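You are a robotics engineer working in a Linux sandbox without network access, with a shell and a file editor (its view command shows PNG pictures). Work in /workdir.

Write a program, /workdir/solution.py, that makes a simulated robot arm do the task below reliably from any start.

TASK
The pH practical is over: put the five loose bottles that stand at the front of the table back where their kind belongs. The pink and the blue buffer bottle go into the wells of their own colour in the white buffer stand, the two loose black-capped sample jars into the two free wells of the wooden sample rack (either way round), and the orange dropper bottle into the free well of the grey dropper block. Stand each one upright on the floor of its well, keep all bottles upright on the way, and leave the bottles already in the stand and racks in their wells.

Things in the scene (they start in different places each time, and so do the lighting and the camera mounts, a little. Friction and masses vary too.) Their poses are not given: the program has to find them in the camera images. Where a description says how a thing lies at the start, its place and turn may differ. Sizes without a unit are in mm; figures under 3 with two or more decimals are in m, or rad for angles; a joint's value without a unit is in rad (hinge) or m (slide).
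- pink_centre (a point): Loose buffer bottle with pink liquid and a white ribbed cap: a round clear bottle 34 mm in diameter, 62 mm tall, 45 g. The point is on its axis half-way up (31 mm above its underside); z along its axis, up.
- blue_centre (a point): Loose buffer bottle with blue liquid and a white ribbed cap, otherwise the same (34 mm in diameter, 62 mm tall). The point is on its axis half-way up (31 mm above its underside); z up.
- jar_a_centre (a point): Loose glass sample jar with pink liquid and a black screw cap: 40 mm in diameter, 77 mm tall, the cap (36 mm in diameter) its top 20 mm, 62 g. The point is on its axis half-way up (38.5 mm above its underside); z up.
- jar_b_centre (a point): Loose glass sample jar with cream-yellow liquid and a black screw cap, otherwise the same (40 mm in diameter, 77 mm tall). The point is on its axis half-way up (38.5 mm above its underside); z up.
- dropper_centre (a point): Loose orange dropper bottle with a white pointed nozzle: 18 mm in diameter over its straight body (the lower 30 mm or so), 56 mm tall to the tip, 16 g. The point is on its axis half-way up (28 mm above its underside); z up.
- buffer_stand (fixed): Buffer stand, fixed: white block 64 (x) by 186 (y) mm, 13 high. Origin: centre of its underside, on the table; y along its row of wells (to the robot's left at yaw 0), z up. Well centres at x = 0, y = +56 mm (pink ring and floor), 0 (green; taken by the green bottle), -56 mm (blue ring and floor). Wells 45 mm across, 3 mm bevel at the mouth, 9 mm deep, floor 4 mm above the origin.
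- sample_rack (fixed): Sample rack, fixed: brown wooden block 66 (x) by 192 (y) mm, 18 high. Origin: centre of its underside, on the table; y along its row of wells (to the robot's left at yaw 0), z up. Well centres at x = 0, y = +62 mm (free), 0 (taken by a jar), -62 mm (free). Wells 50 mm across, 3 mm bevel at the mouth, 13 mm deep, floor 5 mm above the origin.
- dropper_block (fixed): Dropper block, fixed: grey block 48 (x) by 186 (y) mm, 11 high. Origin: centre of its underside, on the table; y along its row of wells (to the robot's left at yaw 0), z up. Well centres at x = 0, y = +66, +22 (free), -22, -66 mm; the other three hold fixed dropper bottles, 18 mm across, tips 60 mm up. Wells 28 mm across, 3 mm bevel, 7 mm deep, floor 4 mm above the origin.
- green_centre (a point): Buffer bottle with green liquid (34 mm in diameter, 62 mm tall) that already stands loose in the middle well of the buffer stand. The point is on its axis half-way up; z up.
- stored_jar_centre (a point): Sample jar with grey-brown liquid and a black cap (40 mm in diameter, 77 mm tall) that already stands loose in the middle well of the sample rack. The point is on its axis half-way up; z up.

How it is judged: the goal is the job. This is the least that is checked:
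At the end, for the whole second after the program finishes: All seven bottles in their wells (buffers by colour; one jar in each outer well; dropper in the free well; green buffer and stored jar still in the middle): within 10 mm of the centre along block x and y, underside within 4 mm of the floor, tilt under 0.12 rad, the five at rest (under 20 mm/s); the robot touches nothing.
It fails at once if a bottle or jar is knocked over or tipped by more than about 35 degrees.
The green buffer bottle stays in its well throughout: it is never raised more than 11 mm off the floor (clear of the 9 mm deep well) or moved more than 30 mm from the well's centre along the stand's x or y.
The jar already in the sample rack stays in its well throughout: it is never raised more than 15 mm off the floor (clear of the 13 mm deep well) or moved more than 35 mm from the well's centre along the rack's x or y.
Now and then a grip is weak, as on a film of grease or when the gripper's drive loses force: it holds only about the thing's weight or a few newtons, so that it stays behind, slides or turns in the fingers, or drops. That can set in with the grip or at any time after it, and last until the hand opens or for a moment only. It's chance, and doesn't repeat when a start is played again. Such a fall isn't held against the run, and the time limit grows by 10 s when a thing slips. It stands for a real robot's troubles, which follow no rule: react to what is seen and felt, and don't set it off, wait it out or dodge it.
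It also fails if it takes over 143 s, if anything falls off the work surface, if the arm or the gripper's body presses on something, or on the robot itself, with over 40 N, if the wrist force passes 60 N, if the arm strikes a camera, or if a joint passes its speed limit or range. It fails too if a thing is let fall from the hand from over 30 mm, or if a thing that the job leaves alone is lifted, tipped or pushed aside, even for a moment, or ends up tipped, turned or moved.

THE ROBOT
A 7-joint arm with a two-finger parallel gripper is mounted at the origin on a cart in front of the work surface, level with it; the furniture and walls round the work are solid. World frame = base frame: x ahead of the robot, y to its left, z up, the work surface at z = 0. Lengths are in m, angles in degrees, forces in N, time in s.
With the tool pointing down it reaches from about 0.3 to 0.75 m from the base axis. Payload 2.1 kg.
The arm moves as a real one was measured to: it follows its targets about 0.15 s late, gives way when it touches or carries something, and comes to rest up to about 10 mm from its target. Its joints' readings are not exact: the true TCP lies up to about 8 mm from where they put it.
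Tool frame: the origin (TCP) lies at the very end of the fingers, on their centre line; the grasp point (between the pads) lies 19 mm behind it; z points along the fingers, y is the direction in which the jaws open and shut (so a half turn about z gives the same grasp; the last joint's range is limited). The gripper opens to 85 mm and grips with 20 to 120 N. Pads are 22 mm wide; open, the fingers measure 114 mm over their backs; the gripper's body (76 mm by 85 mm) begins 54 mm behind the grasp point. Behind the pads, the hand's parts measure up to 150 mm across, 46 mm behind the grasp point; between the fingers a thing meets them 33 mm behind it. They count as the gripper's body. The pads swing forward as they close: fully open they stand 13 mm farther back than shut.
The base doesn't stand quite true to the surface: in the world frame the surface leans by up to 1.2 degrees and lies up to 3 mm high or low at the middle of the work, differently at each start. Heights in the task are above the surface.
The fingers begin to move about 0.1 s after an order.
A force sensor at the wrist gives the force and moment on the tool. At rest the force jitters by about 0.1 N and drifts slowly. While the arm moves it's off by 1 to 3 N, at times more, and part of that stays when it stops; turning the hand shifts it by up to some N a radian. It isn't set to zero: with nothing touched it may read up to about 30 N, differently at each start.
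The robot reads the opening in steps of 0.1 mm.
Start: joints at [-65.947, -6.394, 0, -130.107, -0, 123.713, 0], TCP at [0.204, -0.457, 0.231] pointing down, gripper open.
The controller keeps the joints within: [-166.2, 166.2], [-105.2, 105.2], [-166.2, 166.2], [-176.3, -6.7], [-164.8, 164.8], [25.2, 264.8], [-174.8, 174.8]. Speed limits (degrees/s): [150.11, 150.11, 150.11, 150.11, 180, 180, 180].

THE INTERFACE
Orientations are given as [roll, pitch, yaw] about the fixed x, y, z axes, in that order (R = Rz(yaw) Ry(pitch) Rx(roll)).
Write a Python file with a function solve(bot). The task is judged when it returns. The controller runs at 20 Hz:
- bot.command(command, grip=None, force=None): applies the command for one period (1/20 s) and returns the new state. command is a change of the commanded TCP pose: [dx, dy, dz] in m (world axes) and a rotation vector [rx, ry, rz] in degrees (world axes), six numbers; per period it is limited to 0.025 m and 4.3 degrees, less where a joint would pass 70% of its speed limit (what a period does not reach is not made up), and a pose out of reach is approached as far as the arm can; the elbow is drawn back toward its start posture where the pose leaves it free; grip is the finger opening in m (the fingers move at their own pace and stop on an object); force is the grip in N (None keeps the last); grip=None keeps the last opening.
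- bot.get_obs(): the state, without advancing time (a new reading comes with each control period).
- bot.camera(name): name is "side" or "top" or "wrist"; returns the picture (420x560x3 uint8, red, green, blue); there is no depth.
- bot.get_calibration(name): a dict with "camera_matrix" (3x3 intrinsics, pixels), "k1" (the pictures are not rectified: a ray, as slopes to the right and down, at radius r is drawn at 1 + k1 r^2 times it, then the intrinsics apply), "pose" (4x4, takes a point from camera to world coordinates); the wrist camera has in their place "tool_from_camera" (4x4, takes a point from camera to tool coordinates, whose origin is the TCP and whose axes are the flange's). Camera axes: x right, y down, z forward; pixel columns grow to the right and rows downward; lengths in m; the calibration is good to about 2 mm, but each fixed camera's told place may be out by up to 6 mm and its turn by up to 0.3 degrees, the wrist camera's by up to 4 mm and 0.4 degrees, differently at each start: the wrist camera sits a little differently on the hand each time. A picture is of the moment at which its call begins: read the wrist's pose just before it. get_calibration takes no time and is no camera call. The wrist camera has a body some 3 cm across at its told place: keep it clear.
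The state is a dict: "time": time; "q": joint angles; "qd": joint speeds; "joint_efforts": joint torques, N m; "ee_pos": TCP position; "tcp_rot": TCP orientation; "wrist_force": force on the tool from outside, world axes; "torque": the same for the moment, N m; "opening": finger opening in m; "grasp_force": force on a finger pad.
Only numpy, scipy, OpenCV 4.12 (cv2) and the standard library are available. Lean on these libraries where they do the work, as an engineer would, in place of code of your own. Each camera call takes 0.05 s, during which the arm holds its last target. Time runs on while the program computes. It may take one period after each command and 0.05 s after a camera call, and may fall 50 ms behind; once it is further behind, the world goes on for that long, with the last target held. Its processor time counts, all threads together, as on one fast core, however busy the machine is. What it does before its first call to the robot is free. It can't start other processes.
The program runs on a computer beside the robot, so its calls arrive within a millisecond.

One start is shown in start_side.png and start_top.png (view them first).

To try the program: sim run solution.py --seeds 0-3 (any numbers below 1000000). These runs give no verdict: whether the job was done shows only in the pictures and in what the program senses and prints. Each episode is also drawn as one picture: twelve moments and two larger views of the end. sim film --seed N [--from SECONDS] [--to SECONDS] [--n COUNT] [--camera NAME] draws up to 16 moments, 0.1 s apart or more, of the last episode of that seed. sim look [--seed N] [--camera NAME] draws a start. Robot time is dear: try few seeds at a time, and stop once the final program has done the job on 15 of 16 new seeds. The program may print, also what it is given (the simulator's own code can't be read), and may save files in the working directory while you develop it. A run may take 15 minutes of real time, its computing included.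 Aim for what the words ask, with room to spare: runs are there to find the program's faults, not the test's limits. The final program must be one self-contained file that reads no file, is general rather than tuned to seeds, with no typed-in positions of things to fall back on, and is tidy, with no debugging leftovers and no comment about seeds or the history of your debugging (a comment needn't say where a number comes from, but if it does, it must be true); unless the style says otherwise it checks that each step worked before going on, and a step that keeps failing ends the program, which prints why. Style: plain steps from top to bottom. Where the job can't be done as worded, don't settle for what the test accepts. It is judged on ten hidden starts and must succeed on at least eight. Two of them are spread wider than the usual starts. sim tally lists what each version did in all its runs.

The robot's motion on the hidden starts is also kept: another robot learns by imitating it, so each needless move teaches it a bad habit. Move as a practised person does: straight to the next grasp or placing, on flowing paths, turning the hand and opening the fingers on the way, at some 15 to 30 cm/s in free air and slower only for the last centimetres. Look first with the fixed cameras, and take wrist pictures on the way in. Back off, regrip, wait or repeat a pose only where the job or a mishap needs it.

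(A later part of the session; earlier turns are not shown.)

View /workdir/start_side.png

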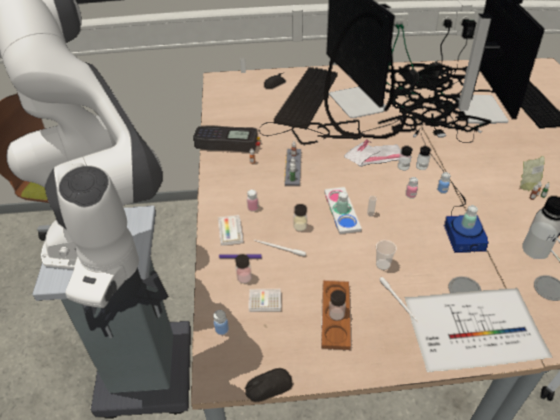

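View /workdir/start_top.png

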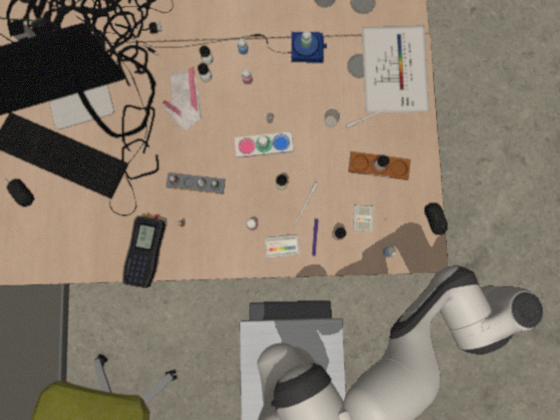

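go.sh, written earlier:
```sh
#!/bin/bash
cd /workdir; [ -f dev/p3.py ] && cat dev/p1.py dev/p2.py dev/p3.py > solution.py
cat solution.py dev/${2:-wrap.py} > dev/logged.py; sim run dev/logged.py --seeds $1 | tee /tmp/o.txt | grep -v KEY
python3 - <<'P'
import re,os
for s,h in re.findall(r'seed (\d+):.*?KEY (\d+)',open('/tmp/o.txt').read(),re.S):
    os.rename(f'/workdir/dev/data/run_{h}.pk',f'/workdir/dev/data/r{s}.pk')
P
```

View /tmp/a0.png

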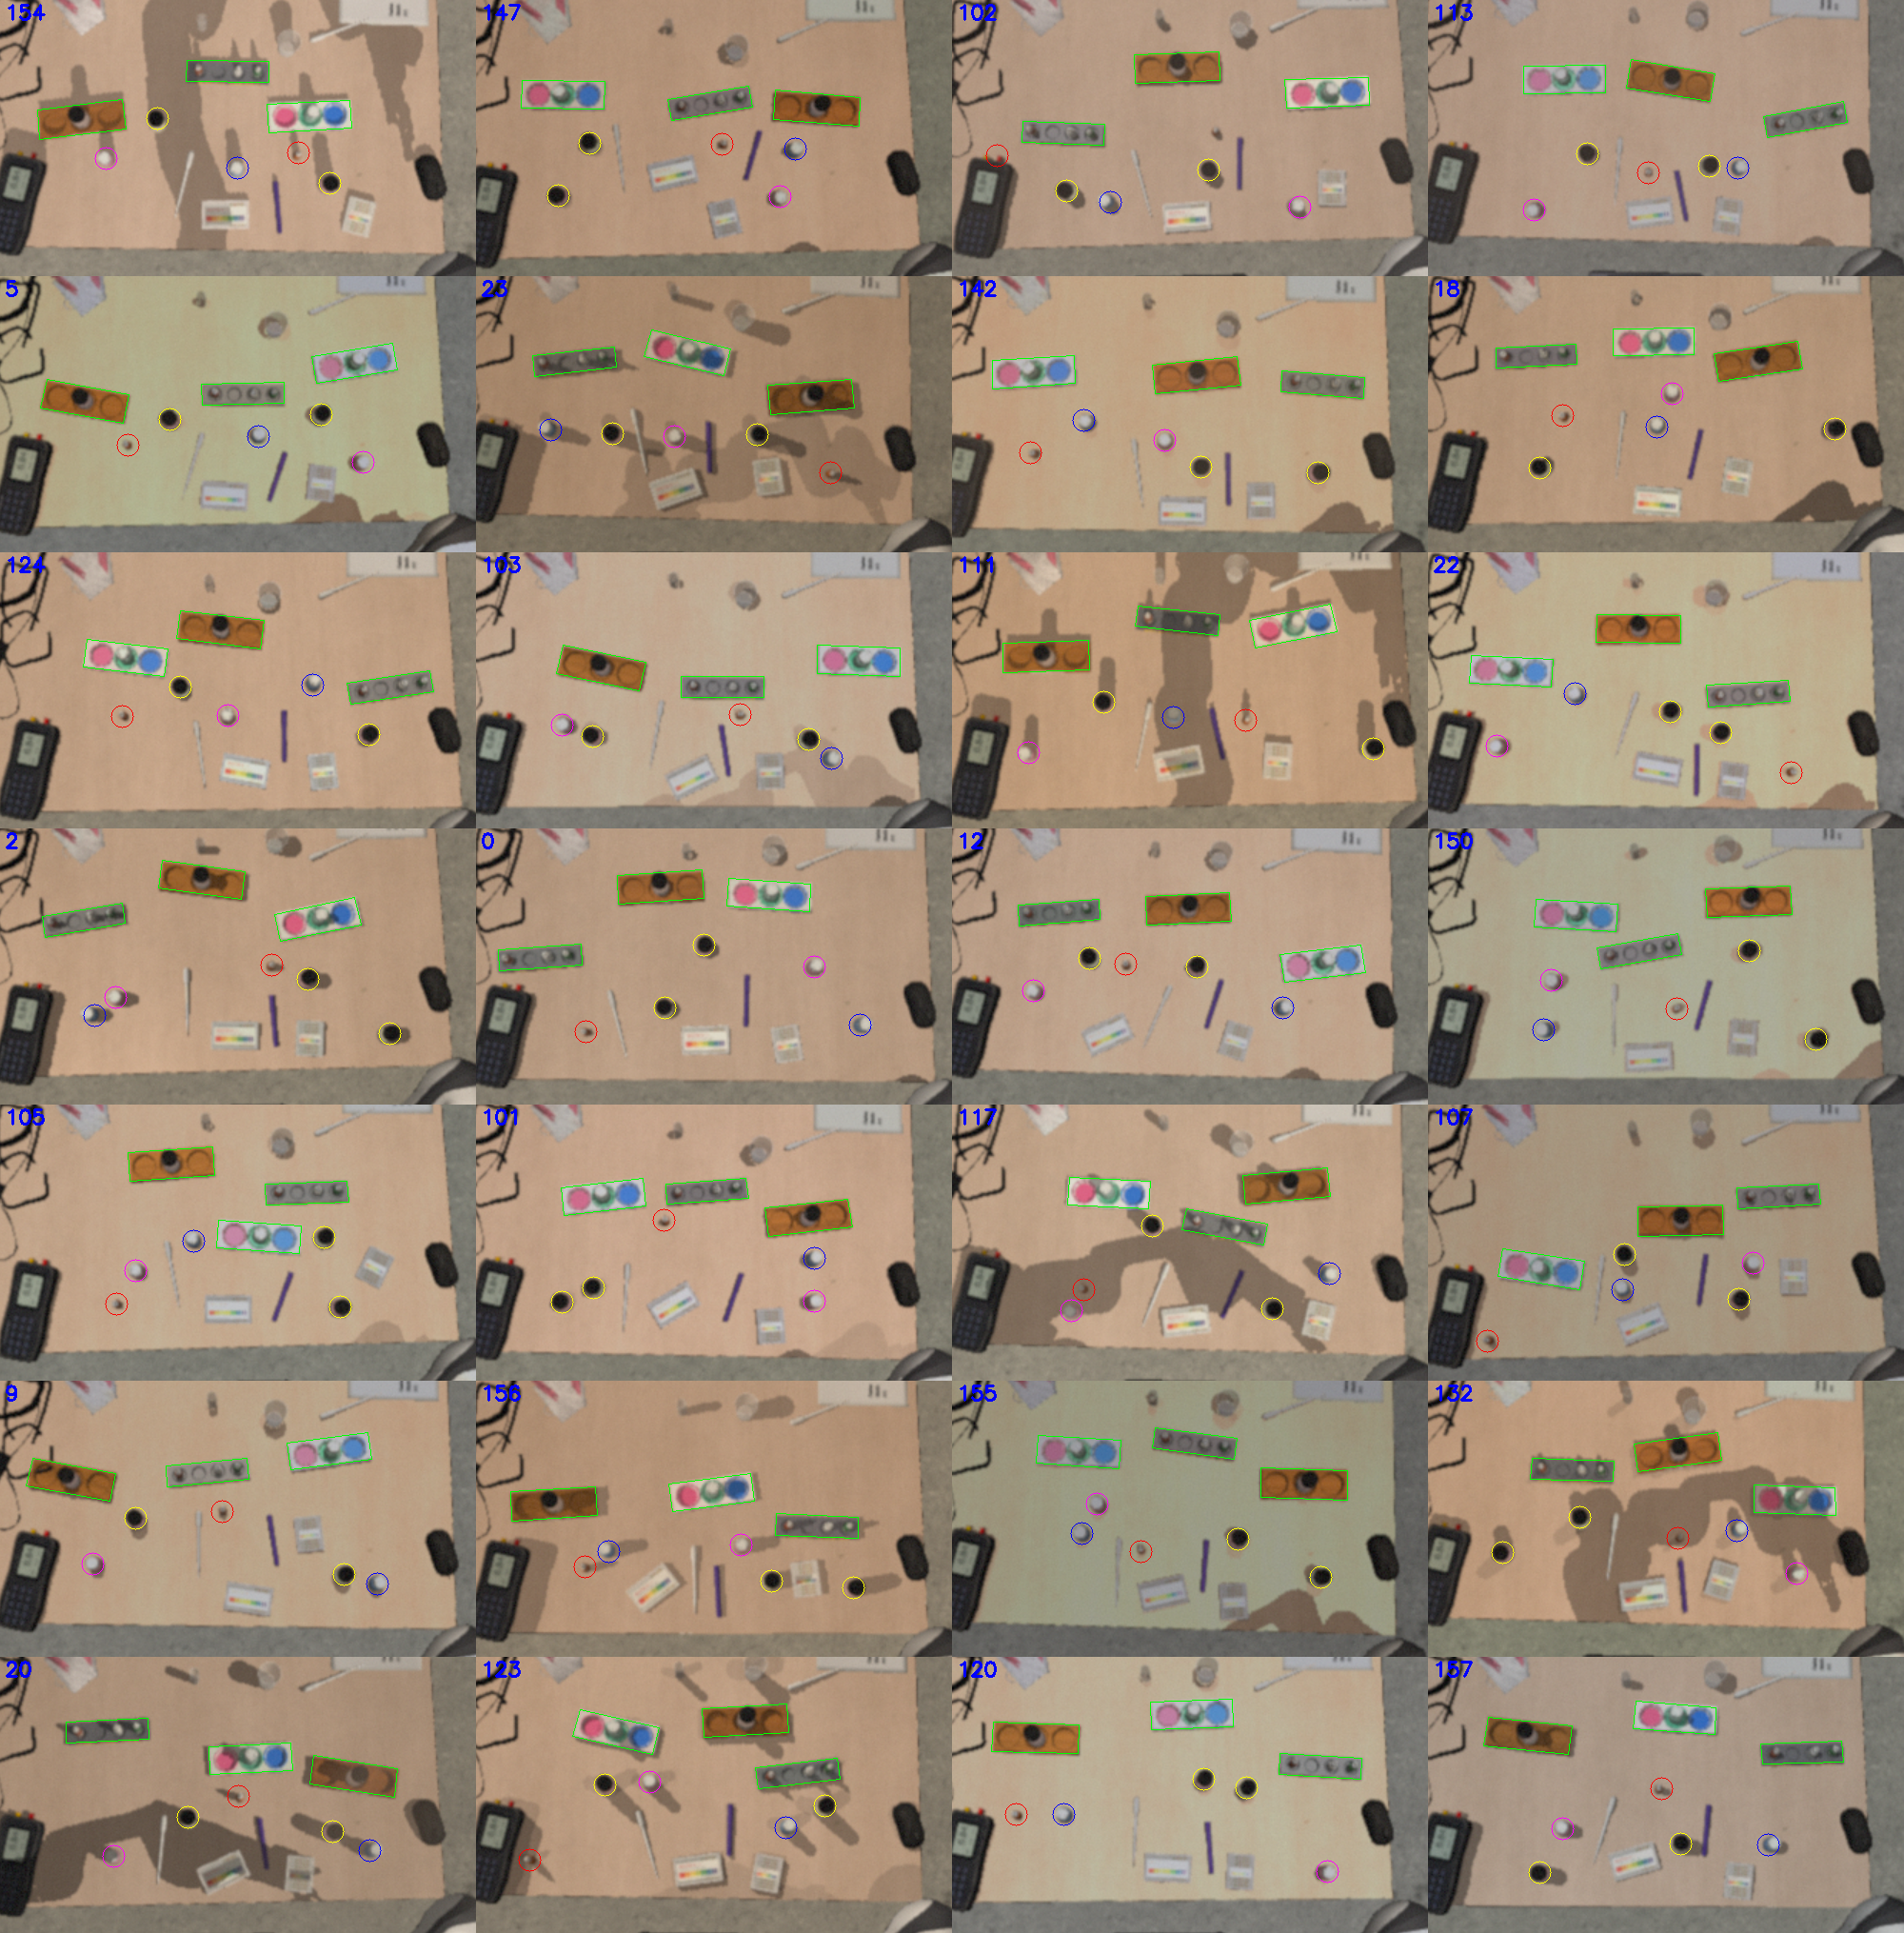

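```bash
cd /workdir; cat solution.py
```

```bash
cd /workdir; cat dev/go.sh dev/wrap.py dev/t10.py dev/t9.py dev/show.py; ls dev dev/data | head -150; sim tally
```

```text
"""Put five loose bottles back into the wells of their stand, rack and block.

The fixed cameras give every thing's place to a centimetre or two. On the way to each bottle and
each well, the thing's outline is fitted to wrist pictures, which brings that to about a millimetre.
A bottle is lowered until the wrist feels the floor of its well. Units: m, rad, N, s.
"""
import itertools
from collections import deque
from dataclasses import dataclass, field
from functools import cached_property

import cv2
import numpy as np
from scipy.spatial.transform import Rotation

cv2.setNumThreads(1)
MM = 0.001


class Failure(Exception):
    """A step did not work."""


def ramp(value, zero, one):
    return np.clip((value - zero) / (one - zero), 0, 1)


def turn(yaw, pitch=0.0):
    return Rotation.from_euler("ZY", [yaw, pitch]).as_matrix()


def cylinder(radius, bottom, top):
    angles = np.linspace(0, 2 * np.pi, 36, endpoint=False)
    return np.array([(radius * np.cos(a), radius * np.sin(a), z) for z in (bottom, top) for a in angles])


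def box(xs, ys, zs):
    return np.array(list(itertools.product(xs, ys, zs)), float)


# ---------------------------------------------------------------- the things

# How a part differs from what lies behind it, as weights on blueness, greenness and brightness.
WHITE, BLACK, ORANGE = (1.2, -1.2, 0), (0, 0, -0.25), (-0.8, 0, 0)
BLUE, PINK, CLEAR = (0.6, 0, 0), (-0.2, -1.2, 0), (0, 0, 0)


@dataclass(frozen=True)
class Kind:
    radius: float
    height: float
    grip_height: float   # of the fingertips above the underside
    parts: list          # (corners, contrast) of body and cap, as they show in pictures


def buffer_kind(liquid):
    return Kind(0.017, 0.062, 0.022,
                [(cylinder(0.0159, 0.0033, 0.0365), liquid), (cylinder(0.01385, 0.0465, 0.0602), WHITE)])


KINDS = {
    "jar": Kind(0.020, 0.077, 0.033, [(cylinder(0.0196, 0.002, 0.04), CLEAR), (cylinder(0.01765, 0.058, 0.0753), BLACK)]),
    "blue buffer": buffer_kind(BLUE),
    "pink buffer": buffer_kind(PINK),
    "dropper": Kind(0.009, 0.056, 0.016, [(cylinder(0.0089, 0.002, 0.03), ORANGE), (cylinder(0.0064, 0.0358, 0.046), WHITE)]),
}


@dataclass(eq=False)
class Bottle:
    name: str
    place: np.ndarray          # of the middle of its underside
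    state: str = "standing"    # or "lost", "lying", "reached", "held", "stored"
    heading: float = 0.0       # from underside to cap, when lying
    not_at: list = field(default_factory=list)

    @property
    def kind(self):
        return KINDS[self.name]


@dataclass(eq=False)
class Holder:
    name: str
    size: tuple
    floor: float               # of its wells, above the table
    residents: tuple           # (y, radius, height) of the bottles that stay in it
    contrast: tuple
    tone: tuple                # against the table, from above
    marks: tuple = ()          # (y, radius, tone) of what stands out on it from above
    label: float = 0.0         # the height up to which a label hides its front
    place: np.ndarray = None
    yaw: float = 0.0
    track: object = None

    @property
    def parts(self):
        x, y, z = self.size
        corners = box((-x / 2, x / 2), (-y / 2, y / 2), (0, z))
        corners[:4, 2] = np.maximum(corners[:4, 2], self.label)
        return [(corners, self.contrast)]

    def well(self, y):
        return self.place + turn(self.yaw) @ [0, y, self.floor]

    def covers(self, points, margin):
        local = (points - self.place[:2]) @ turn(self.yaw)[:2, :2]
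        return (np.abs(local) < np.array(self.size[:2]) / 2 + margin).all(-1)


def make_holders():
    stand = Holder("buffer stand", (0.064, 0.186, 0.013), 0.004, ((0, 0.02, 0.062),), WHITE, (0.3, 0, 0.1),
                   marks=((0.056, 0.025, (-0.1, -0.5, -0.2)), (0, 0.025, (0.4, 0.15, -0.2)),
                          (-0.056, 0.025, (1.1, 0.05, -0.3))))
    rack = Holder("sample rack", (0.066, 0.192, 0.018), 0.005, ((0, 0.024, 0.077),), ORANGE, (-0.7, 0.05, -0.6),
                  marks=((0, 0.022, (0.1, 0, -1.0)),))
    block = Holder("dropper block", (0.048, 0.186, 0.011), 0.004,
                   tuple((y, 0.009, 0.056) for y in (0.066, -0.022, -0.066)), WHITE, (0.3, 0, -0.45), label=0.009)
    return stand, rack, block


# ---------------------------------------------------------------- pictures

class View:
    """One picture with the calibration, camera pose and camera velocity it was taken with."""

    def __init__(self, image, calibration, pose, velocity=np.zeros(3)):
        self.image, self.pose, self.velocity = image, pose, velocity
        self.matrix, self.k1 = calibration["camera_matrix"], calibration["k1"]

    @cached_property
    def colours(self):
        return self.image.astype(np.float32)

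    @cached_property
    def tones(self):
        """Blueness, greenness and brightness on a log scale; shadows change only the last."""
        mix = np.float32([[-1, 0, 1], [-0.5, 1, -0.5], [1 / 3, 1 / 3, 1 / 3]])
        return cv2.transform(cv2.log(cv2.GaussianBlur(self.colours, (0, 0), 0.7) + 8), mix)

    def project(self, points):
        local = (points - self.pose[:3, 3]) @ self.pose[:3, :3]
        slope = local[..., :2] / np.maximum(local[..., 2:], 0.01)
        square = np.minimum((slope ** 2).sum(-1, keepdims=True), 1.5)
        return slope * (1 + self.k1 * square) * self.matrix.diagonal()[:2] + self.matrix[:2, 2]


def sample(image, pixels):
    """Interpolate an image at a two-dimensional array of (column, row) places."""
    return cv2.remap(image, pixels.astype(np.float32), None, cv2.INTER_LINEAR, borderMode=cv2.BORDER_REPLICATE)


# ---------------------------------------------------------------- fixed cameras

CELL = 2.5 * MM
GRID = np.stack(np.meshgrid(np.arange(0.2, 0.84, CELL), np.arange(-0.58, 0.58, CELL), indexing="ij"), -1)
IN_REACH = np.abs(np.linalg.norm(GRID, axis=-1) - 0.535) < 0.265


class Plan:
    """A fixed camera's tones, relative to the table's, as maps of level planes over the grid."""

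    def __init__(self, bot, name):
        calibration = bot.get_calibration(name)
        self.view = View(bot.camera(name), calibration, calibration["pose"])
        self.table = np.float32(0)
        self.table = np.median(self.at(0)[IN_REACH][::7], axis=0)

    def at(self, height):
        points = np.dstack([GRID, np.full(GRID.shape[:2], height)])
        return sample(self.view.tones, self.view.project(points)) - self.table


def smooth(values, radius):
    return cv2.GaussianBlur(values, (0, 0), radius / 2 / CELL)


def spread(values, radius):
    size = 2 * round(radius / CELL) + 1
    return cv2.dilate(values, cv2.getStructuringElement(cv2.MORPH_ELLIPSE, (size, size)))


def spot(values, inner, outer):
    """By how much a round patch exceeds its surroundings in all but two of eight directions."""
    soft = smooth(values, 4 * MM)
    around = [np.roll(soft, (round(outer / CELL * np.cos(a)), round(outer / CELL * np.sin(a))), (0, 1))
              for a in np.arange(8) * np.pi / 4]
    return smooth(values, inner) - np.sort(around, axis=0)[-3]


def stripe(values, inner, outer):
    """By how much a patch exceeds what lies to both sides of it as the side camera sees it."""
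    soft, step = smooth(values, inner), round(outer / CELL)
    return soft - (np.roll(soft, step, 0) + np.roll(soft, -step, 0)) / 2


def away_from(places, distance):
    clear = np.ones(GRID.shape[:2], bool)
    for place in places:
        clear &= np.hypot(GRID[..., 0] - place[0], GRID[..., 1] - place[1]) > distance
    return clear


def best_place(scores):
    return np.append(GRID[np.unravel_index(scores.argmax(), scores.shape)], 0.0)


def find_holder(holder, top, others):
    """Match a drawing of the holder against the view from above: coarsely everywhere, then finely."""
    weights, half = np.float32([1, 1, 0.4]), 44
    plan = np.clip(top.at(holder.size[2]), -1.2, 1.2) * weights
    plan = cv2.copyMakeBorder(plan, half, half, half, half, cv2.BORDER_REPLICATE)
    allowed = IN_REACH.copy()
    for other in others:
        allowed &= ~other.covers(GRID, 20 * MM)
    offsets = np.stack(np.mgrid[-half:half + 1, -half:half + 1], -1) * CELL
    outside = (np.abs(offsets) - np.array(holder.size[:2]) / 2).max(-1)
    drawing = ramp(outside, CELL, -CELL)[..., None] * holder.tone
    for y, radius, tone in holder.marks:
        drawing[np.linalg.norm(offsets - [0, y], axis=-1) < radius] = tone
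    mask = outside < 15 * MM
    drawing = (drawing - drawing[mask].mean(0)) * mask[..., None] * weights
    drawing = np.dstack([drawing / np.linalg.norm(drawing), mask]).astype(np.float32)

    def best_match(part, step, yaws, where):
        part = np.ascontiguousarray(part[::step, ::step])
        energy, scores = cv2.transform(part ** 2, np.ones((1, 3))), []
        for yaw in yaws:
            turned = cv2.warpAffine(drawing, cv2.getRotationMatrix2D((half, half), np.degrees(yaw), 1),
                                    drawing.shape[:2])[::step, ::step]
            product = cv2.matchTemplate(part, turned[..., :3].copy(), cv2.TM_CCORR)
            total = cv2.matchTemplate(energy, turned[..., 3].copy(), cv2.TM_CCORR)
            scores.append(step * product / np.sqrt(total + 10 / step ** 2) * where)
        k, i, j = np.unravel_index(np.argmax(scores), np.shape(scores))
        return yaws[k], i * step, j * step, np.max(scores)

    yaw, i, j, _ = best_match(plan, 4, np.radians(np.arange(-72, 73, 12)), allowed[::4, ::4])
    i, j = max(i - 6, 0), max(j - 6, 0)
    part = plan[i:i + 2 * half + 13, j:j + 2 * half + 13]
    holder.yaw, di, dj, score = best_match(part, 1, yaw + np.radians(np.arange(-10, 11, 2)), 1)
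    if score < 0.25:
        raise Failure(f"the {holder.name} is not to be seen")
    holder.place = np.append(GRID[i + di, j + dj], 0.0)


def not_table(tones):
    """How surely tones are those of something other than bare table, lit or shaded."""
    return np.maximum(ramp(np.hypot(tones[..., 0], tones[..., 1]), 0.08, 0.18), ramp(tones[..., 2], -0.9, -1.2))


def clutter_map(top, side):
    above = top.at(0.015)
    return np.minimum(np.maximum(not_table(above), ramp(above[..., 2], -0.3, -0.6)), not_table(side.at(0.015)))


def bottle_scores(top, side, clutter):
    """For each kind, a map of how well both fixed cameras agree that one stands there."""
    def from_side(evidence):
        return spread(evidence, 14 * MM)   # the two cameras disagree by up to about this much

    above, body = top.at(0.058), side.at(0.019)
    white_cap = ramp(spot(above[..., 0] - above[..., 1], 10 * MM, 26 * MM), 0, 0.2)
    white_cap *= ramp(smooth(above[..., 1], 8 * MM), -0.28, -0.18)
    side_cap = ramp(smooth(side.at(0.057)[..., 0], 8 * MM), 0.03, 0.2)
    liquids = {"blue buffer": ramp(body[..., 0], 0.3, 0.7) * ramp(body[..., 1], -0.22, -0.12),
               "pink buffer": ramp(body[..., 1], -0.05, -0.2) * ramp(body[..., 0], 0.45, 0.25)}
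    scores = {name: white_cap * from_side(side_cap * ramp(stripe(liquid, 12 * MM, 26 * MM), 0, 0.6))
              for name, liquid in liquids.items()}

    black_cap = ramp(spot(-top.at(0.075)[..., 2], 16 * MM, 26 * MM), 0, 1.2)
    darkness = -side.at(0.07)[..., 2]
    side_cap = np.maximum(ramp(stripe(darkness, 12 * MM, 28 * MM), 0, 1), 0.6 * ramp(smooth(darkness, 12 * MM), 0.7, 1.3))
    scores["jar"] = black_cap * from_side(side_cap * ramp(smooth(body[..., 2], 12 * MM), -1.1, -0.7))

    speck = ramp(spot(np.linalg.norm(top.at(0.03) * np.float32([1, 1, 0.5]), axis=-1), 9 * MM, 19 * MM), 0, 0.25)
    alone = ramp(smooth(clutter, 40 * MM), 0.35, 0.2)
    orange = ramp(stripe(ramp(body[..., 0], -0.1, -0.7), 9 * MM, 16 * MM), 0, 0.6)
    scores["dropper"] = speck * alone * from_side(orange)
    return {name: smooth(score, 5 * MM) * IN_REACH for name, score in scores.items()}


class Scene:
    """What stands where, as the fixed cameras see it and the wrist camera corrects it."""

    def __init__(self, bot):
        self.first_top, side = Plan(bot, "top"), Plan(bot, "side")
        self.holders, self.bottles = make_holders(), []
        self.clutter = clutter_map(self.first_top, side)
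        self.loose_ground = IN_REACH.copy()
        for count, holder in enumerate(self.holders):
            find_holder(holder, self.first_top, self.holders[:count])
            self.loose_ground &= ~holder.covers(GRID, 15 * MM)
        scores = bottle_scores(self.first_top, side, self.clutter)
        for name in ("jar", "jar", "blue buffer", "pink buffer", "dropper"):
            free = self.loose_ground & away_from([bottle.place for bottle in self.bottles], 40 * MM)
            self.bottles.append(Bottle(name, best_place(scores[name] * free)))
        self.unconfirmed = {thing: thing.place.copy() for thing in (*self.holders, *self.bottles)}
        self.pairs, self.error_plane = [], np.zeros((3, 3))

    @staticmethod
    def terms(places):
        return np.insert(3 * (places[..., :2] - [0.5, 0]), 0, 1, axis=-1)

    def correct(self, places):
        """Where places on the table, as the top camera has them, are for the arm."""
        return np.insert(places[..., :2], 2, 0, axis=-1) + self.terms(places) @ self.error_plane

    def confirm(self, thing, place):
        """Take a wrist measurement, and learn from it the top camera's error and the table's lean."""
        thing.place = place.copy()
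        if thing in self.unconfirmed:
            self.pairs.append((self.unconfirmed.pop(thing), thing.place))
            seen, measured = np.swapaxes(self.pairs, 0, 1)
            terms = self.terms(seen)
            self.error_plane = np.linalg.solve(terms.T @ terms + np.diag([0.1, 1, 1]), terms.T @ (measured - seen))
            for other, place in self.unconfirmed.items():
                other.place = self.correct(place)

    def obstacles(self, but=None):
        """Rows of (x, y, radius, top) for every bottle on the table."""
        rows = [(*bottle.place[:2], bottle.kind.radius, bottle.place[2] + bottle.kind.height)
                for bottle in self.bottles if bottle is not but]
        rows += [(*holder.well(y)[:2], radius, holder.well(y)[2] + height)
                 for holder in self.holders for y, radius, height in holder.residents]
        return np.array(rows)

    def look_again(self, bot, bottle):
        """The likeliest place of a lost bottle: where something new lies, or one of its kind stands."""
        top, side = Plan(bot, "top"), Plan(bot, "side")
        self.clutter = clutter_map(top, side)
        now, before = top.at(0.025), self.first_top.at(0.025)
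        new = ramp(np.linalg.norm((now - before) * np.float32([1, 1, 0.4]), axis=-1), 0.08, 0.2) * not_table(now)
        new = smooth(new, 2 * bottle.kind.radius) * IN_REACH
        standing = bottle_scores(top, side, self.clutter)[bottle.name] * self.loose_ground
        others = [2 * other.place - self.correct(other.place) for other in self.bottles if other is not bottle]
        place = best_place((new + 0.2 * standing) * away_from(others, 35 * MM) * away_from(bottle.not_at, 30 * MM))
< truncated lines 337-699 >
... + half_length]
                return np.linalg.norm(np.maximum(local, 0), axis=1)
            crowding = (ramp(gap(tall[:, :2] - centre, 0.018, 0.042) - tall[:, 2], 0.02, -0.02) ** 2).sum()
            litter = ramp(gap(low, 0.011, 0.027), 0.012, 0).sum()
            return 20 * crowding + 0.05 * litter + (yaw - before) ** 2 / 2 + (yaw - after) ** 2

        return min(np.arctan2(centre[1], centre[0]) + np.radians(np.arange(-155, 60, 5)), key=cost)

    def reach(self):
        """Bring the open fingers round the bottle, watching it on the way in."""
        arm, camera, bottle, kind = self.arm, self.camera, self.bottle, self.kind
        track = Track(kind.parts, bottle.place, np.eye(3), [10, 10, 4], [0.7, 0.7, 0])
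        grip_point, falling = [0, 0, kind.grip_height], False
        leave, clear = arm.arch(track.place + grip_point, self.picking_yaw(), self.scene.obstacles(), fall_time=1.05)
        while not falling or arm.time_left() > 0:
            if arm.now > leave + LAG:
                arm.grip = 2 * (kind.radius + FINGER_ROOM)
            near = arm.now > leave and np.linalg.norm(arm.place[:2] - track.place[:2]) < 0.12
            above = arm.place[2] > track.place[2] + kind.height - 0.01
            if near and camera.ready() and (above or track.scatter > 2.5 * MM):
                view, _, fingers = camera.shoot()
                if track.update(view, camera.mask(*fingers)):
                    arm.steer(track.place + grip_point, falling)
            if not falling and arm.now >= clear and track.fits:
                arm.stroke(1.05, z=track.place[2] + kind.grip_height)
                falling = True
            if not falling and arm.now > clear + 1.5:
                self.fail("lost", "it is not where it was expected")
            if falling and arm.pressure > 8:
                arm.halt()
                bottle.place = track.place
                self.fail("standing", "a finger met something on the way down")
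            arm.tick()
        self.scene.confirm(bottle, track.place)
        arm.finish()
        bottle.state = "reached"

    def grasp(self):
        arm = self.arm
        if not arm.close(self.kind.radius):
            arm.open(self.kind.radius)
            self.fail("standing", "the fingers did not close on it")
        self.in_hand, self.lean = (self.bottle.place - arm.place) @ hand_axes(arm.state) * [1, 0, 1], 0.0
        self.picked_at, self.bottle.state = arm.goal.copy(), "held"

    def put_back(self):
        """Stand a weakly held bottle down where it has just been picked up, and let go for a fresh grip."""
        arm = self.arm
        arm.halt()
        x, y, z, yaw, _ = self.picked_at
        arm.stroke(0.5, x=x, y=y, z=z, yaw=yaw)
        if arm.goal[2] - arm.planned(arm.now)[2] < 0:
            arm.wait(0.35)
        arm.touch_down(z + MM)
        arm.open(self.kind.radius, 10 * MM)
        self.fail("reached" if self.seen_upright(self.bottle.place) else "standing", "the grip went weak")

    def seen_upright(self, place):
        """Whether a wrist picture shows the bottle standing at that place."""
        view, _, fingers = self.camera.shoot()
        track = Track(self.kind.parts, place, np.eye(3), [3, 3, 2], [2, 2, 0])
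        return track.update(view, self.camera.mask(*fingers), any_background=True) > 0

    def check_in_hand(self, hand_view, fingers):
        """Take note if the bottle has slid or turned in the fingers."""
        track = Track(self.kind.parts, self.in_hand, turn(0, self.lean), [4, 0.5, 7], [0.5, 6, 0])
        if track.update(hand_view, self.camera.mask(*fingers), any_background=True) > 0.65:
            lean = np.arcsin(track.axes[0, 2])
            if np.linalg.norm(track.place - self.in_hand) > 6 * MM or abs(lean - self.lean) > np.radians(7):
                print(f"The {self.bottle.name} has shifted in the fingers.")
                self.arm.stroke(0.5, pitch=-lean)
                self.in_hand, self.lean = track.place * [1, 0, 1], lean

    def check_held(self):
        if self.arm.empty():
            self.arm.halt()
            self.bottle.place = np.append(self.arm.place[:2], self.bottle.place[2])
            self.fail("lost", "it slid out of the fingers")

    def carry(self):
        """Take the bottle to its well, watching both on the way in, and lower it until it stands."""
        arm, camera, holder, kind = self.arm, self.camera, self.holder, self.kind
        track = holder.track or Track(holder.parts, holder.place, turn(holder.yaw), [8, 8, 4], [0.7, 0.7, 2])
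        holder.track, yaw, falling, width = None, self.placing_yaw(), False, arm.state["opening"]

        def target(height=0.0):
            floor = track.place + track.axes @ [0, self.well, holder.floor + height]
            return floor - turn(yaw, -self.lean) @ self.in_hand

        leave, clear = arm.arch(target(), yaw, self.scene.obstacles(but=self.bottle), -self.in_hand[2], 1.1)
        while not falling or arm.place[2] > target(0.03)[2]:
            weak = arm.state["grasp_force"] < 0.7 * GRIP_FORCE or arm.state["opening"] < width - 2.5 * MM
            if weak and self.picked_at is not None and arm.place[2] < self.picked_at[2] + 0.012:
                self.put_back()
            if arm.now > leave:
                self.picked_at = None
            self.check_held()
            near = np.linalg.norm(arm.place[:2] - target()[:2]) < 0.12
            if arm.now > leave and (near or weak) and camera.ready() and arm.place[2] > target(0.04)[2]:
                view, hand_view, fingers = camera.shoot()
                self.check_in_hand(hand_view, fingers)
                body = cylinder(kind.radius + 2 * MM, 0, kind.height) @ turn(0, self.lean).T + self.in_hand
                if near:
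                    track.update(view, camera.mask(*fingers, body))
                    arm.steer(target(3 * MM), falling)
            if not falling and arm.now >= clear and track.fits:
                arm.stroke(1.1, z=target(3 * MM)[2])
                falling = True
            if (not falling and arm.now > clear + 1.5) or (falling and arm.pressure > 8):
                arm.halt()
                self.fail("held", f"it did not find its way into the {holder.name}")
            arm.tick()
        touched = arm.touch_down(target(-8 * MM)[2])
        self.check_held()
        if not touched and arm.state["grasp_force"] > 0.7 * GRIP_FORCE and not self.seen_upright(holder.well(self.well)):
            self.fail("held", "it did not meet the floor of its well")
        too_high = arm.place[2] - target()[2] > min(holder.size[2] - holder.floor - MM, 7 * MM)
        if too_high and self.high_landing is None:
            self.high_landing = arm.place[2]
            self.fail("held", "it came down on the rim of its well")
        holder.track, holder.yaw = track, np.arctan2(track.axes[1, 0], track.axes[0, 0])
        self.scene.confirm(holder, track.place)

    def release(self):
        arm = self.arm
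        self.bottle.place = arm.place + hand_axes(arm.state) @ self.in_hand
        arm.open(self.kind.radius, 14 * MM)
        upright = self.seen_upright(self.bottle.place)
        arm.stroke(0.8, 0.4, pitch=0)
        if not upright:
            self.fail("lost", "it is not seen standing in its well")
        self.bottle.state = "stored"

    # After a mishap.

    def inspect(self, place):
        """Look at a place from above; tell whether the bottle stands or lies there, and note how."""
        arm, bottle, kind = self.arm, self.bottle, self.kind
        yaw = np.arctan2(place[1], place[0]) - np.pi / 2
        arm.go(np.append(place[:2], 0.13), yaw, self.scene.obstacles())
        arm.open(0.0425, 0)
        arm.wait(0.3)
        well = self.holder.well(self.well)
        if np.linalg.norm((place - well)[:2]) < 0.02 and self.seen_upright(well):
            bottle.place, bottle.state = well, "stored"
            return True
        view, _, fingers = self.camera.shoot()
        hidden = self.camera.mask(*fingers)
        upright = Track(kind.parts, place, np.eye(3), [12, 12, 5], [0.7, 0.7, 0])
        solid = [(corners, contrast if any(contrast) else WHITE) for corners, contrast in kind.parts]
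        guesses = [Track(solid, place + [0, 0, kind.radius] - turn(heading) @ [kind.height / 2, 0, 0],
                         turn(heading, np.pi / 2), [12, 12, 3], [1, 1, 8]) for heading in np.arange(24) * np.pi / 12]
        for guess in guesses:
            guess.update(view, hidden)
        shares = [guess.update(view, hidden) for guess in guesses]
        lying = guesses[np.argmax(shares)]
        if upright.update(view, hidden) > max(max(shares), 0.55):
            bottle.place, bottle.state = upright.place, "standing"
        elif max(shares):
            bottle.place, bottle.state = lying.place, "lying"
            bottle.heading = np.arctan2(lying.axes[1, 2], lying.axes[0, 2])
        return bottle.state != "lost"

    def search(self):
        """Look for a lost bottle where it was last, then stand back and ask the fixed cameras."""
        arm, scene = self.arm, self.scene
        if self.inspect(self.bottle.place):
            return
        arm.go(arm.home[:3], arm.home[3], scene.obstacles())
        place = scene.look_again(arm.bot, self.bottle)
        self.bottle.place = scene.correct(place)
        if not self.inspect(self.bottle.place):
            self.bottle.not_at.append(place)
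            self.fail("lost", "it is not where the fixed cameras suggest")

    def free_spot(self):
        """The nearest bare piece of table with room for the hand to lean to both sides."""
        scene = self.scene
        room = cv2.distanceTransform(np.uint8(scene.clutter < 0.6), cv2.DIST_L2, 3) * CELL
        usable = (room > 0.03) & (np.abs(np.linalg.norm(GRID, axis=-1) - 0.52) < 0.1)
        spots, tall = scene.correct(GRID[usable]), scene.obstacles(but=self.bottle)
        outward = spots[:, :2] / np.linalg.norm(spots[:, :2], axis=1, keepdims=True)
        offsets = tall[:, :2] - spots[:, None, :2]
        along, across = (np.abs(np.einsum("ski,si->sk", offsets, way)) for way in (outward[:, ::-1] * [1, -1], outward))
        margin = np.minimum(np.maximum(along - 0.2, across - 0.095).min(1), room[usable] - 0.05)
        return spots[np.argmax(np.minimum(margin, 0.01) - 0.02 * np.linalg.norm(spots - self.bottle.place, axis=1))]

    def stand_up(self):
        """Lay a fallen bottle on a free spot, take it there with the hand leaning, and swing it upright."""
        arm, bottle, kind, obstacles = self.arm, self.bottle, self.kind, self.scene.obstacles(but=self.bottle)

        def grip():
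            if not arm.close(kind.radius):
                let_go()
                self.fail("lost", "the fingers did not close on it")

        def let_go():
            bottle.place = self.scene.correct(arm.place)
            arm.open(kind.radius, 12 * MM)
            arm.stroke(1.0, z=arm.goal[2] + 0.09)
            arm.stroke(1.4, 0.4, pitch=0)
            arm.finish()

        # Take it from straight above, with the fingertips just off the table.
        waist = bottle.place + turn(bottle.heading) @ [kind.grip_height + 2 * MM, 0, -kind.radius]
        sideways = np.arctan2(waist[1], waist[0]) - np.radians(70)
        swing = (bottle.heading - sideways + np.pi / 2) % np.pi - np.pi / 2
        cap_ahead = np.cos(sideways + swing - bottle.heading) > 0
        arm.grip = 2 * (kind.radius + 12 * MM)
        arm.go(waist + [0, 0, 0.008], sideways + swing, self.scene.obstacles())
        arm.touch_down(waist[2] - 0.015)
        tips_raised = 0.013 * (arm.grip / 0.085) ** 2
        table, height = arm.place[2] + tips_raised, max(kind.radius - 0.012, 0.003)
        arm.stroke(0.4, z=table + height)
        arm.finish()
        grip()

        # Lay it down across the arm's reach and take it again, leaning toward its cap.
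        free = self.free_spot()
        arm.go(free + [0, 0, height + 0.01], np.arctan2(free[1], free[0]) - np.pi / 2, obstacles, 0.01)
        self.check_held()
        arm.touch_down(free[2] - 0.01)
        table = arm.place[2] - height
        arm.open(kind.radius, 6 * MM)
        leaning, upright = np.radians((50, -40) if cap_ahead else (-40, 50))
        arm.stroke(0.7, z=table + max(kind.radius - 0.003, 0.0115))
        arm.stroke(1.4, pitch=leaning)
        arm.finish()
        grip()

        # Swing it up and stand it down.
        arm.stroke(0.9, z=table + kind.grip_height + 0.03)
        arm.stroke(2.2, 0.4, pitch=upright)
        arm.stroke(0.7, 2.2, z=table + kind.grip_height + 0.012)
        arm.finish()
        arm.touch_down(table + kind.grip_height - 0.012)
        let_go()
        bottle.state = "standing"


def plan_jobs(arm, camera, scene):
    """The jobs in the order of least travel.

    Each holder's well on the wrist camera's side comes first: the holder's end is in view from above it.
    """
    (stand, rack, block), (jar_a, jar_b, blue, pink, dropper) = scene.holders, scene.bottles
    plans = []
    for first_jar, second_jar in ((jar_a, jar_b), (jar_b, jar_a)):
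        jobs = [(pink, stand, 0.056), (blue, stand, -0.056), (first_jar, rack, 0.062), (second_jar, rack, -0.062),
                (dropper, block, 0.022)]
        legs = np.array([(bottle.place, holder.well(well)) for bottle, holder, well in jobs])
        for order in itertools.permutations(range(5)):
            if order.index(0) < order.index(1) and order.index(2) < order.index(3):
                stops = np.vstack([arm.place, *legs[list(order)]])
                plans.append((np.linalg.norm(np.diff(stops, axis=0), axis=1).sum(), [jobs[i] for i in order]))
    return deque(Job(arm, camera, scene, *job) for job in min(plans, key=lambda plan: plan[0])[1])


def solve(bot):
    camera = WristCamera(bot)
    camera.find_mount()
    try:
        scene = Scene(bot)
    except Failure as failure:
        print(f"Giving up: {failure}.")
        return
    arm = Arm(bot)
    jobs = plan_jobs(arm, camera, scene)

    while jobs:
        job, bottle = jobs[0], jobs[0].bottle
        try:
            if bottle.state == "lost":
                job.search()
            if bottle.state == "lying":
                job.stand_up()
            if bottle.state == "standing":
                job.reach()
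            if bottle.state == "reached":
                job.grasp()
            if bottle.state == "held":
                job.carry()
                job.release()
            jobs.popleft()
        except Failure as failure:
            job.failures += 1
            print(f"{arm.now:.1f} s, {bottle.name}: {failure}.")
            if job.failures > 5:
                print(f"Giving up: the {bottle.name} keeps failing.")
                break
            if bottle.state == "lost" and bottle.not_at:
                jobs.rotate(-1)   # another bottle may be hiding it

    arm.stroke(0.8, z=arm.goal[2] + 0.08)
    arm.wait(arm.time_left())
    if not jobs:
        print("All five bottles stand in their wells.")
```

```text
#!/bin/bash
cd /workdir; [ -f dev/p3.py ] && cat dev/p1.py dev/p2.py dev/p3.py > solution.py
cat solution.py dev/${2:-wrap.py} > dev/logged.py; sim run dev/logged.py --seeds $1 | tee /tmp/o.txt | grep -v KEY
python3 - <<'P'
import re,os
for s,h in re.findall(r'seed (\d+):.*?KEY (\d+)',open('/tmp/o.txt').read(),re.S):
    os.rename(f'/workdir/dev/data/run_{h}.pk',f'/workdir/dev/data/r{s}.pk')
P


# ---- dev logging
import pickle as _pk, os as _os, time as _time
_solve=solve; _L=dict(steps=[],pics=[],fits=[],events=[])
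np.set_printoptions(precision=1,suppress=True,linewidth=200)
class _Bot:
    def __init__(s,b): s.b=b
    def __getattr__(s,n): return getattr(s.b,n)
    def command(s,c,*a):
        o=s.b.command(c,*a); _L.setdefault('cmd',[]).append((c,o)); return o
    def camera(s,n):
        o=s.b.get_obs(); im=s.b.camera(n); _L['pics'].append((n,o,im)); return im
_t=Arm.tick
def _tick(s,*a,**k):
    _t(s,*a,**k); _L['steps'].append((s.state,np.mean([s.planned(s.state["time"]-LAG+o) for o in (-.1,0,.1)],0),s.goal.copy(),s.trim.copy(),s.grip))
Arm.tick=_tick
_u=Track.update
def _up(s,view,hidden,*a,**k):
    b=s.place.copy(),s.axes.copy(); q=_u(s,view,hidden,*a,**k)
    _L['fits'].append(dict(pic=len(_L['pics'])-1,t=_L['pics'][-1][1]['time'],q=q,before=b,place=s.place.copy(),axes=s.axes.copy(),cov=s.covariance.copy(),parts=s.parts,pose=view.pose.copy(),hidden=hidden,id=id(s)))
    return q
Track.update=_up
_r=Job.release
def _rel(s):
    t=s.holder.track; w=t.place+t.axes@[0,s.well,s.holder.floor]; p=s.arm.place+hand_axes(s.arm.state)@s.in_hand
    try: _r(s)
    finally: print('%.1f'%s.arm.now,s.bottle.name,'off',(p-w)*1e3,'sd %.1f q %.2f'%(t.scatter*1e3,_L['fits'][-1]['q']))
Job.release=_rel
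def solve(bot):
    _L['cal']={n:bot.get_calibration(n) for n in ('top','side','wrist')}
    try: _solve(_Bot(bot))
    finally:
        print('end t=%.1f'%bot.get_obs()['time'])
        for n in ('top','side'): _L['end_'+n]=bot.camera(n)
        k='%08d'%(abs(hash(_L['cal']['top']['pose'][0][3]))%10**8); print('KEY',k)
        _pk.dump(_L,open(f'/workdir/dev/data/run_{k}.pk','wb'))
import sys; sys.path.insert(0,'/workdir')
from solution import *
from common import load
from multiprocessing import Pool
class B:
    def __init__(s,d): s.d=d
    def camera(s,n): return s.d[n]
    def get_obs(s): return s.d['obs']
    def get_calibration(s,n): return s.d['cal_'+n]
def f(s):
    b=B(load(s));WristCamera(b).find_mount();S=Scene(b);top=S.first_top;sc=bottle_scores(top,Plan(b,'side'),S.clutter);o=[]
    im=cv2.resize(b.d['top'],None,fx=1.5,fy=1.5);P=lambda p:tuple(int(v) for v in top.view.project(np.array(p))*1.5+.5)
    for h in S.holders: cv2.polylines(im,[np.array([P(h.place+turn(h.yaw)@(np.array(h.size)*[a/2,c/2,1])) for a,c in((1,1),(1,-1),(-1,-1),(-1,1))])],True,(0,255,0))
    worst=9
    for i,(t,col) in enumerate(zip(S.bottles,((255,255,0),(255,255,0),(0,0,255),(255,0,255),(255,0,0)))):
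        m=sc[t.name]*S.loose_ground;a=(m*~away_from([t.place],.002)).max();r=(m*away_from([x.place for x in S.bottles[:max(i+1,2)]],.04)).max()
        o.append('%.2f/%.2f'%(a,r));worst=min(worst,a/(r+.05));cv2.circle(im,P(t.place+[0,0,.055]),12,col)
    im=im[150:440,190:690].copy();cv2.putText(im,str(s),(5,20),0,.7,(0,0,255),2)
    return s,worst,o,im
r=Pool(4).map(f,[*range(24),*range(100,160)]);r.sort(key=lambda e:e[1])
for e in r[:20]: print(e[0],'%.1f'%e[1],*e[2])
for k in range(3):
    ims=[e[3] for e in r[28*k:28*k+28]];cv2.imwrite(f'/tmp/a{k}.png',np.vstack([np.hstack(ims[i:i+4]) for i in range(0,28,4)])[...,::-1])
# offline: in-hand fit with the wide prior, and the standing check on full and on empty wells
import sys,pickle; sys.path.insert(0,'/workdir')
from solution import *
np.set_printoptions(precision=1,suppress=True,linewidth=200)
R={};S={};E={};W={};rng=np.random.default_rng(0)
for s in (6,7,9,10,12,13,14,15):
    L=pickle.load(open(f'/workdir/dev/set1/r{s}.pk','rb'));F=L['fits'][1:]
    for i,f in enumerate(F):
        P=f['parts']
        if len(P)==1: continue
        r=P[0][0][0,0];n='jar' if r>.019 else 'dropper' if r<.01 else 'blue buffer' if P[0][3][0]>0 else 'pink buffer'
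        v=View(L['pics'][f['pic']][2],L['cal']['wrist'],f['pose']);p=f['before'][0]
        if p[0]<.2:
            for D,d in((R,0),(W,1)):
                t=Track(KINDS[n].parts,p+d*np.array([0,0,.012]),np.eye(3),[4,.5,7],[.5,6,0]);q=t.update(v,f['hidden'],True)
                D.setdefault(n,[]).append([q*100,*(t.place-p)*1e3,np.degrees(np.arcsin(t.axes[0,2]))])
        elif F[i-1]['parts'].__len__()==1 and f['t']-F[i-1]['t']<1.6 and L['pics'][f['pic']][1]['ee_pos'][2]<.07:
            t=Track(KINDS[n].parts,p,np.eye(3),[3,3,2],[2,2,0]);S.setdefault(n,[]).append(t.fit(v,f['hidden'],t.covariance,True)[2]*100)
            g=F[i-3];v=View(L['pics'][g['pic']][2],L['cal']['wrist'],g['pose']);E.setdefault(n,[]).append(t.fit(v,g['hidden'],t.covariance,True)[2]*100)
for n in R:
    for D in(R,W):
        a=np.array(D[n]);b=a[a[:,0]>65];print(n,len(a),len(b),'med',np.median(b,0),'min',b.min(0),'max',b.max(0))
    print('   full',np.array(S[n]),'empty',np.array(E[n]))
import pickle,sys,numpy as np
from scipy.spatial.transform import Rotation as R
np.set_printoptions(precision=1,suppress=True,linewidth=220)
L=pickle.load(open(f'/workdir/dev/data/r{sys.argv[1]}.pk','rb')); a,b=map(float,sys.argv[2:4]); rows=[]
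if len(sys.argv)<5:
  for o,due,goal,trim,g in L['steps']:
    r=o['tcp_rot']; rows.append((o['time'],f"{o['ee_pos']*1e3} err{(o['ee_pos']-due[:3])*1e3} togo{(goal[:3]-o['ee_pos'])*1e3} rot{np.array([r[0]%360-180,r[1],r[2]])} F{o['wrist_force']} w{o['opening']*1e3:.1f} g{o['grasp_force']:.0f}"))
for f in L['fits']: rows.append((f['t']+.001,f"   FIT{f['pic']} n{len(f['parts'])} q{f['q']:.2f} {f['place']*1e3} d{(f['place']-f['before'][0])*1e3} sd{np.sqrt(f['cov'].diagonal()[:3])*1e3} rot{R.from_matrix(f['axes']).as_rotvec(degrees=True)}"))
for t,s in sorted(rows):
    if a<=t<=b: print('%.2f'%t,s)
dev:
common.py
data
f.py
fit2.py
fit3.py
go.sh
grab.py
id.py
lag.py
logged.py
model.py
p1.py
p2.py
p3_old.py
set1
show.py
t1.py
t10.py
t2.py
t3.py
t4.py
t5.py
t6.py
t7.py
t8.py
t9.py
touch.py
tour.py
tour_tail.py
tune.py
tune2.py
tune3.py
v1.py
vis.py
wrap.py
x.npy
x2.npy
x_r2.npy
x_r3.npy
z.py

dev/data:
r0.pk
r1.pk
r10.pk
r11.pk
r12.pk
r13.pk
r14.pk
r15.pk
r2.pk
r3.pk
r4.pk
r5.pk
r6.pk
r7.pk
r8.pk
r9.pk
s0.pk
s1.pk
s10.pk
s100.pk
s101.pk
s102.pk
s103.pk
s104.pk
s105.pk
s106.pk
s107.pk
s108.pk
s109.pk
s11.pk
s110.pk
s111.pk
s112.pk
s113.pk
s114.pk
s115.pk
s116.pk
s117.pk
s118.pk
s119.pk
s12.pk
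s120.pk
s121.pk
s122.pk
s123.pk
s124.pk
s125.pk
s126.pk
s127.pk
s128.pk
s129.pk
s13.pk
s130.pk
s131.pk
s132.pk
s133.pk
s134.pk
s135.pk
s136.pk
s137.pk
s138.pk
s139.pk
s14.pk
s140.pk
s141.pk
s142.pk
s143.pk
s144.pk
s145.pk
s146.pk
s147.pk
s148.pk
s149.pk
s15.pk
s150.pk
s151.pk
s152.pk
s153.pk
s154.pk
s155.pk
s156.pk
s157.pk
s158.pk
s159.pk
s16.pk
s17.pk
s18.pk
s19.pk
s2.pk
s20.pk
s21.pk
s22.pk
s23.pk
s3.pk
s4.pk
s5.pk
s6.pk
s7.pk
s8.pk
s9.pk
touch2.pk
touch3.pk
tour1.pk
tour4.pk
version 1, dev/grab.py: 2 runs, on seeds 0-1; peak wrist force 0 N, highest fall 0 mm, largest shift of a thing to be left alone 0 mm
version 2, dev/grab.py: 82 runs, on seeds 2-23,100-159; peak wrist force 0 N, highest fall 0 mm, largest shift of a thing to be left alone 0 mm
version 3, dev/tour.py: 2 runs, on seeds 1,4; peak wrist force 2 N, highest fall 0 mm, largest shift of a thing to be left alone 0 mm
version 4, dev/logged.py: 1 runs, on seeds 1; peak wrist force 42 N, highest fall 0 mm, largest shift of a thing to be left alone 0 mm
version 5, dev/logged.py: 1 runs, on seeds 1; peak wrist force 24 N, highest fall 0 mm, largest shift of a thing to be left alone 0 mm
version 6, dev/logged.py: 2 runs, on seeds 2-3; peak wrist force 17 N, highest fall 0 mm, largest shift of a thing to be left alone 0 mm
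version 7, dev/logged.py: 6 runs, on seeds 0-5; peak wrist force 9 N, highest fall 0 mm, largest shift of a thing to be left alone 0 mm
version 8, dev/logged.py: 10 runs, on seeds 6-15; peak wrist force 25 N, highest fall 11 mm, largest shift of a thing to be left alone 0 mm
The program as it stands hasn't run.
```

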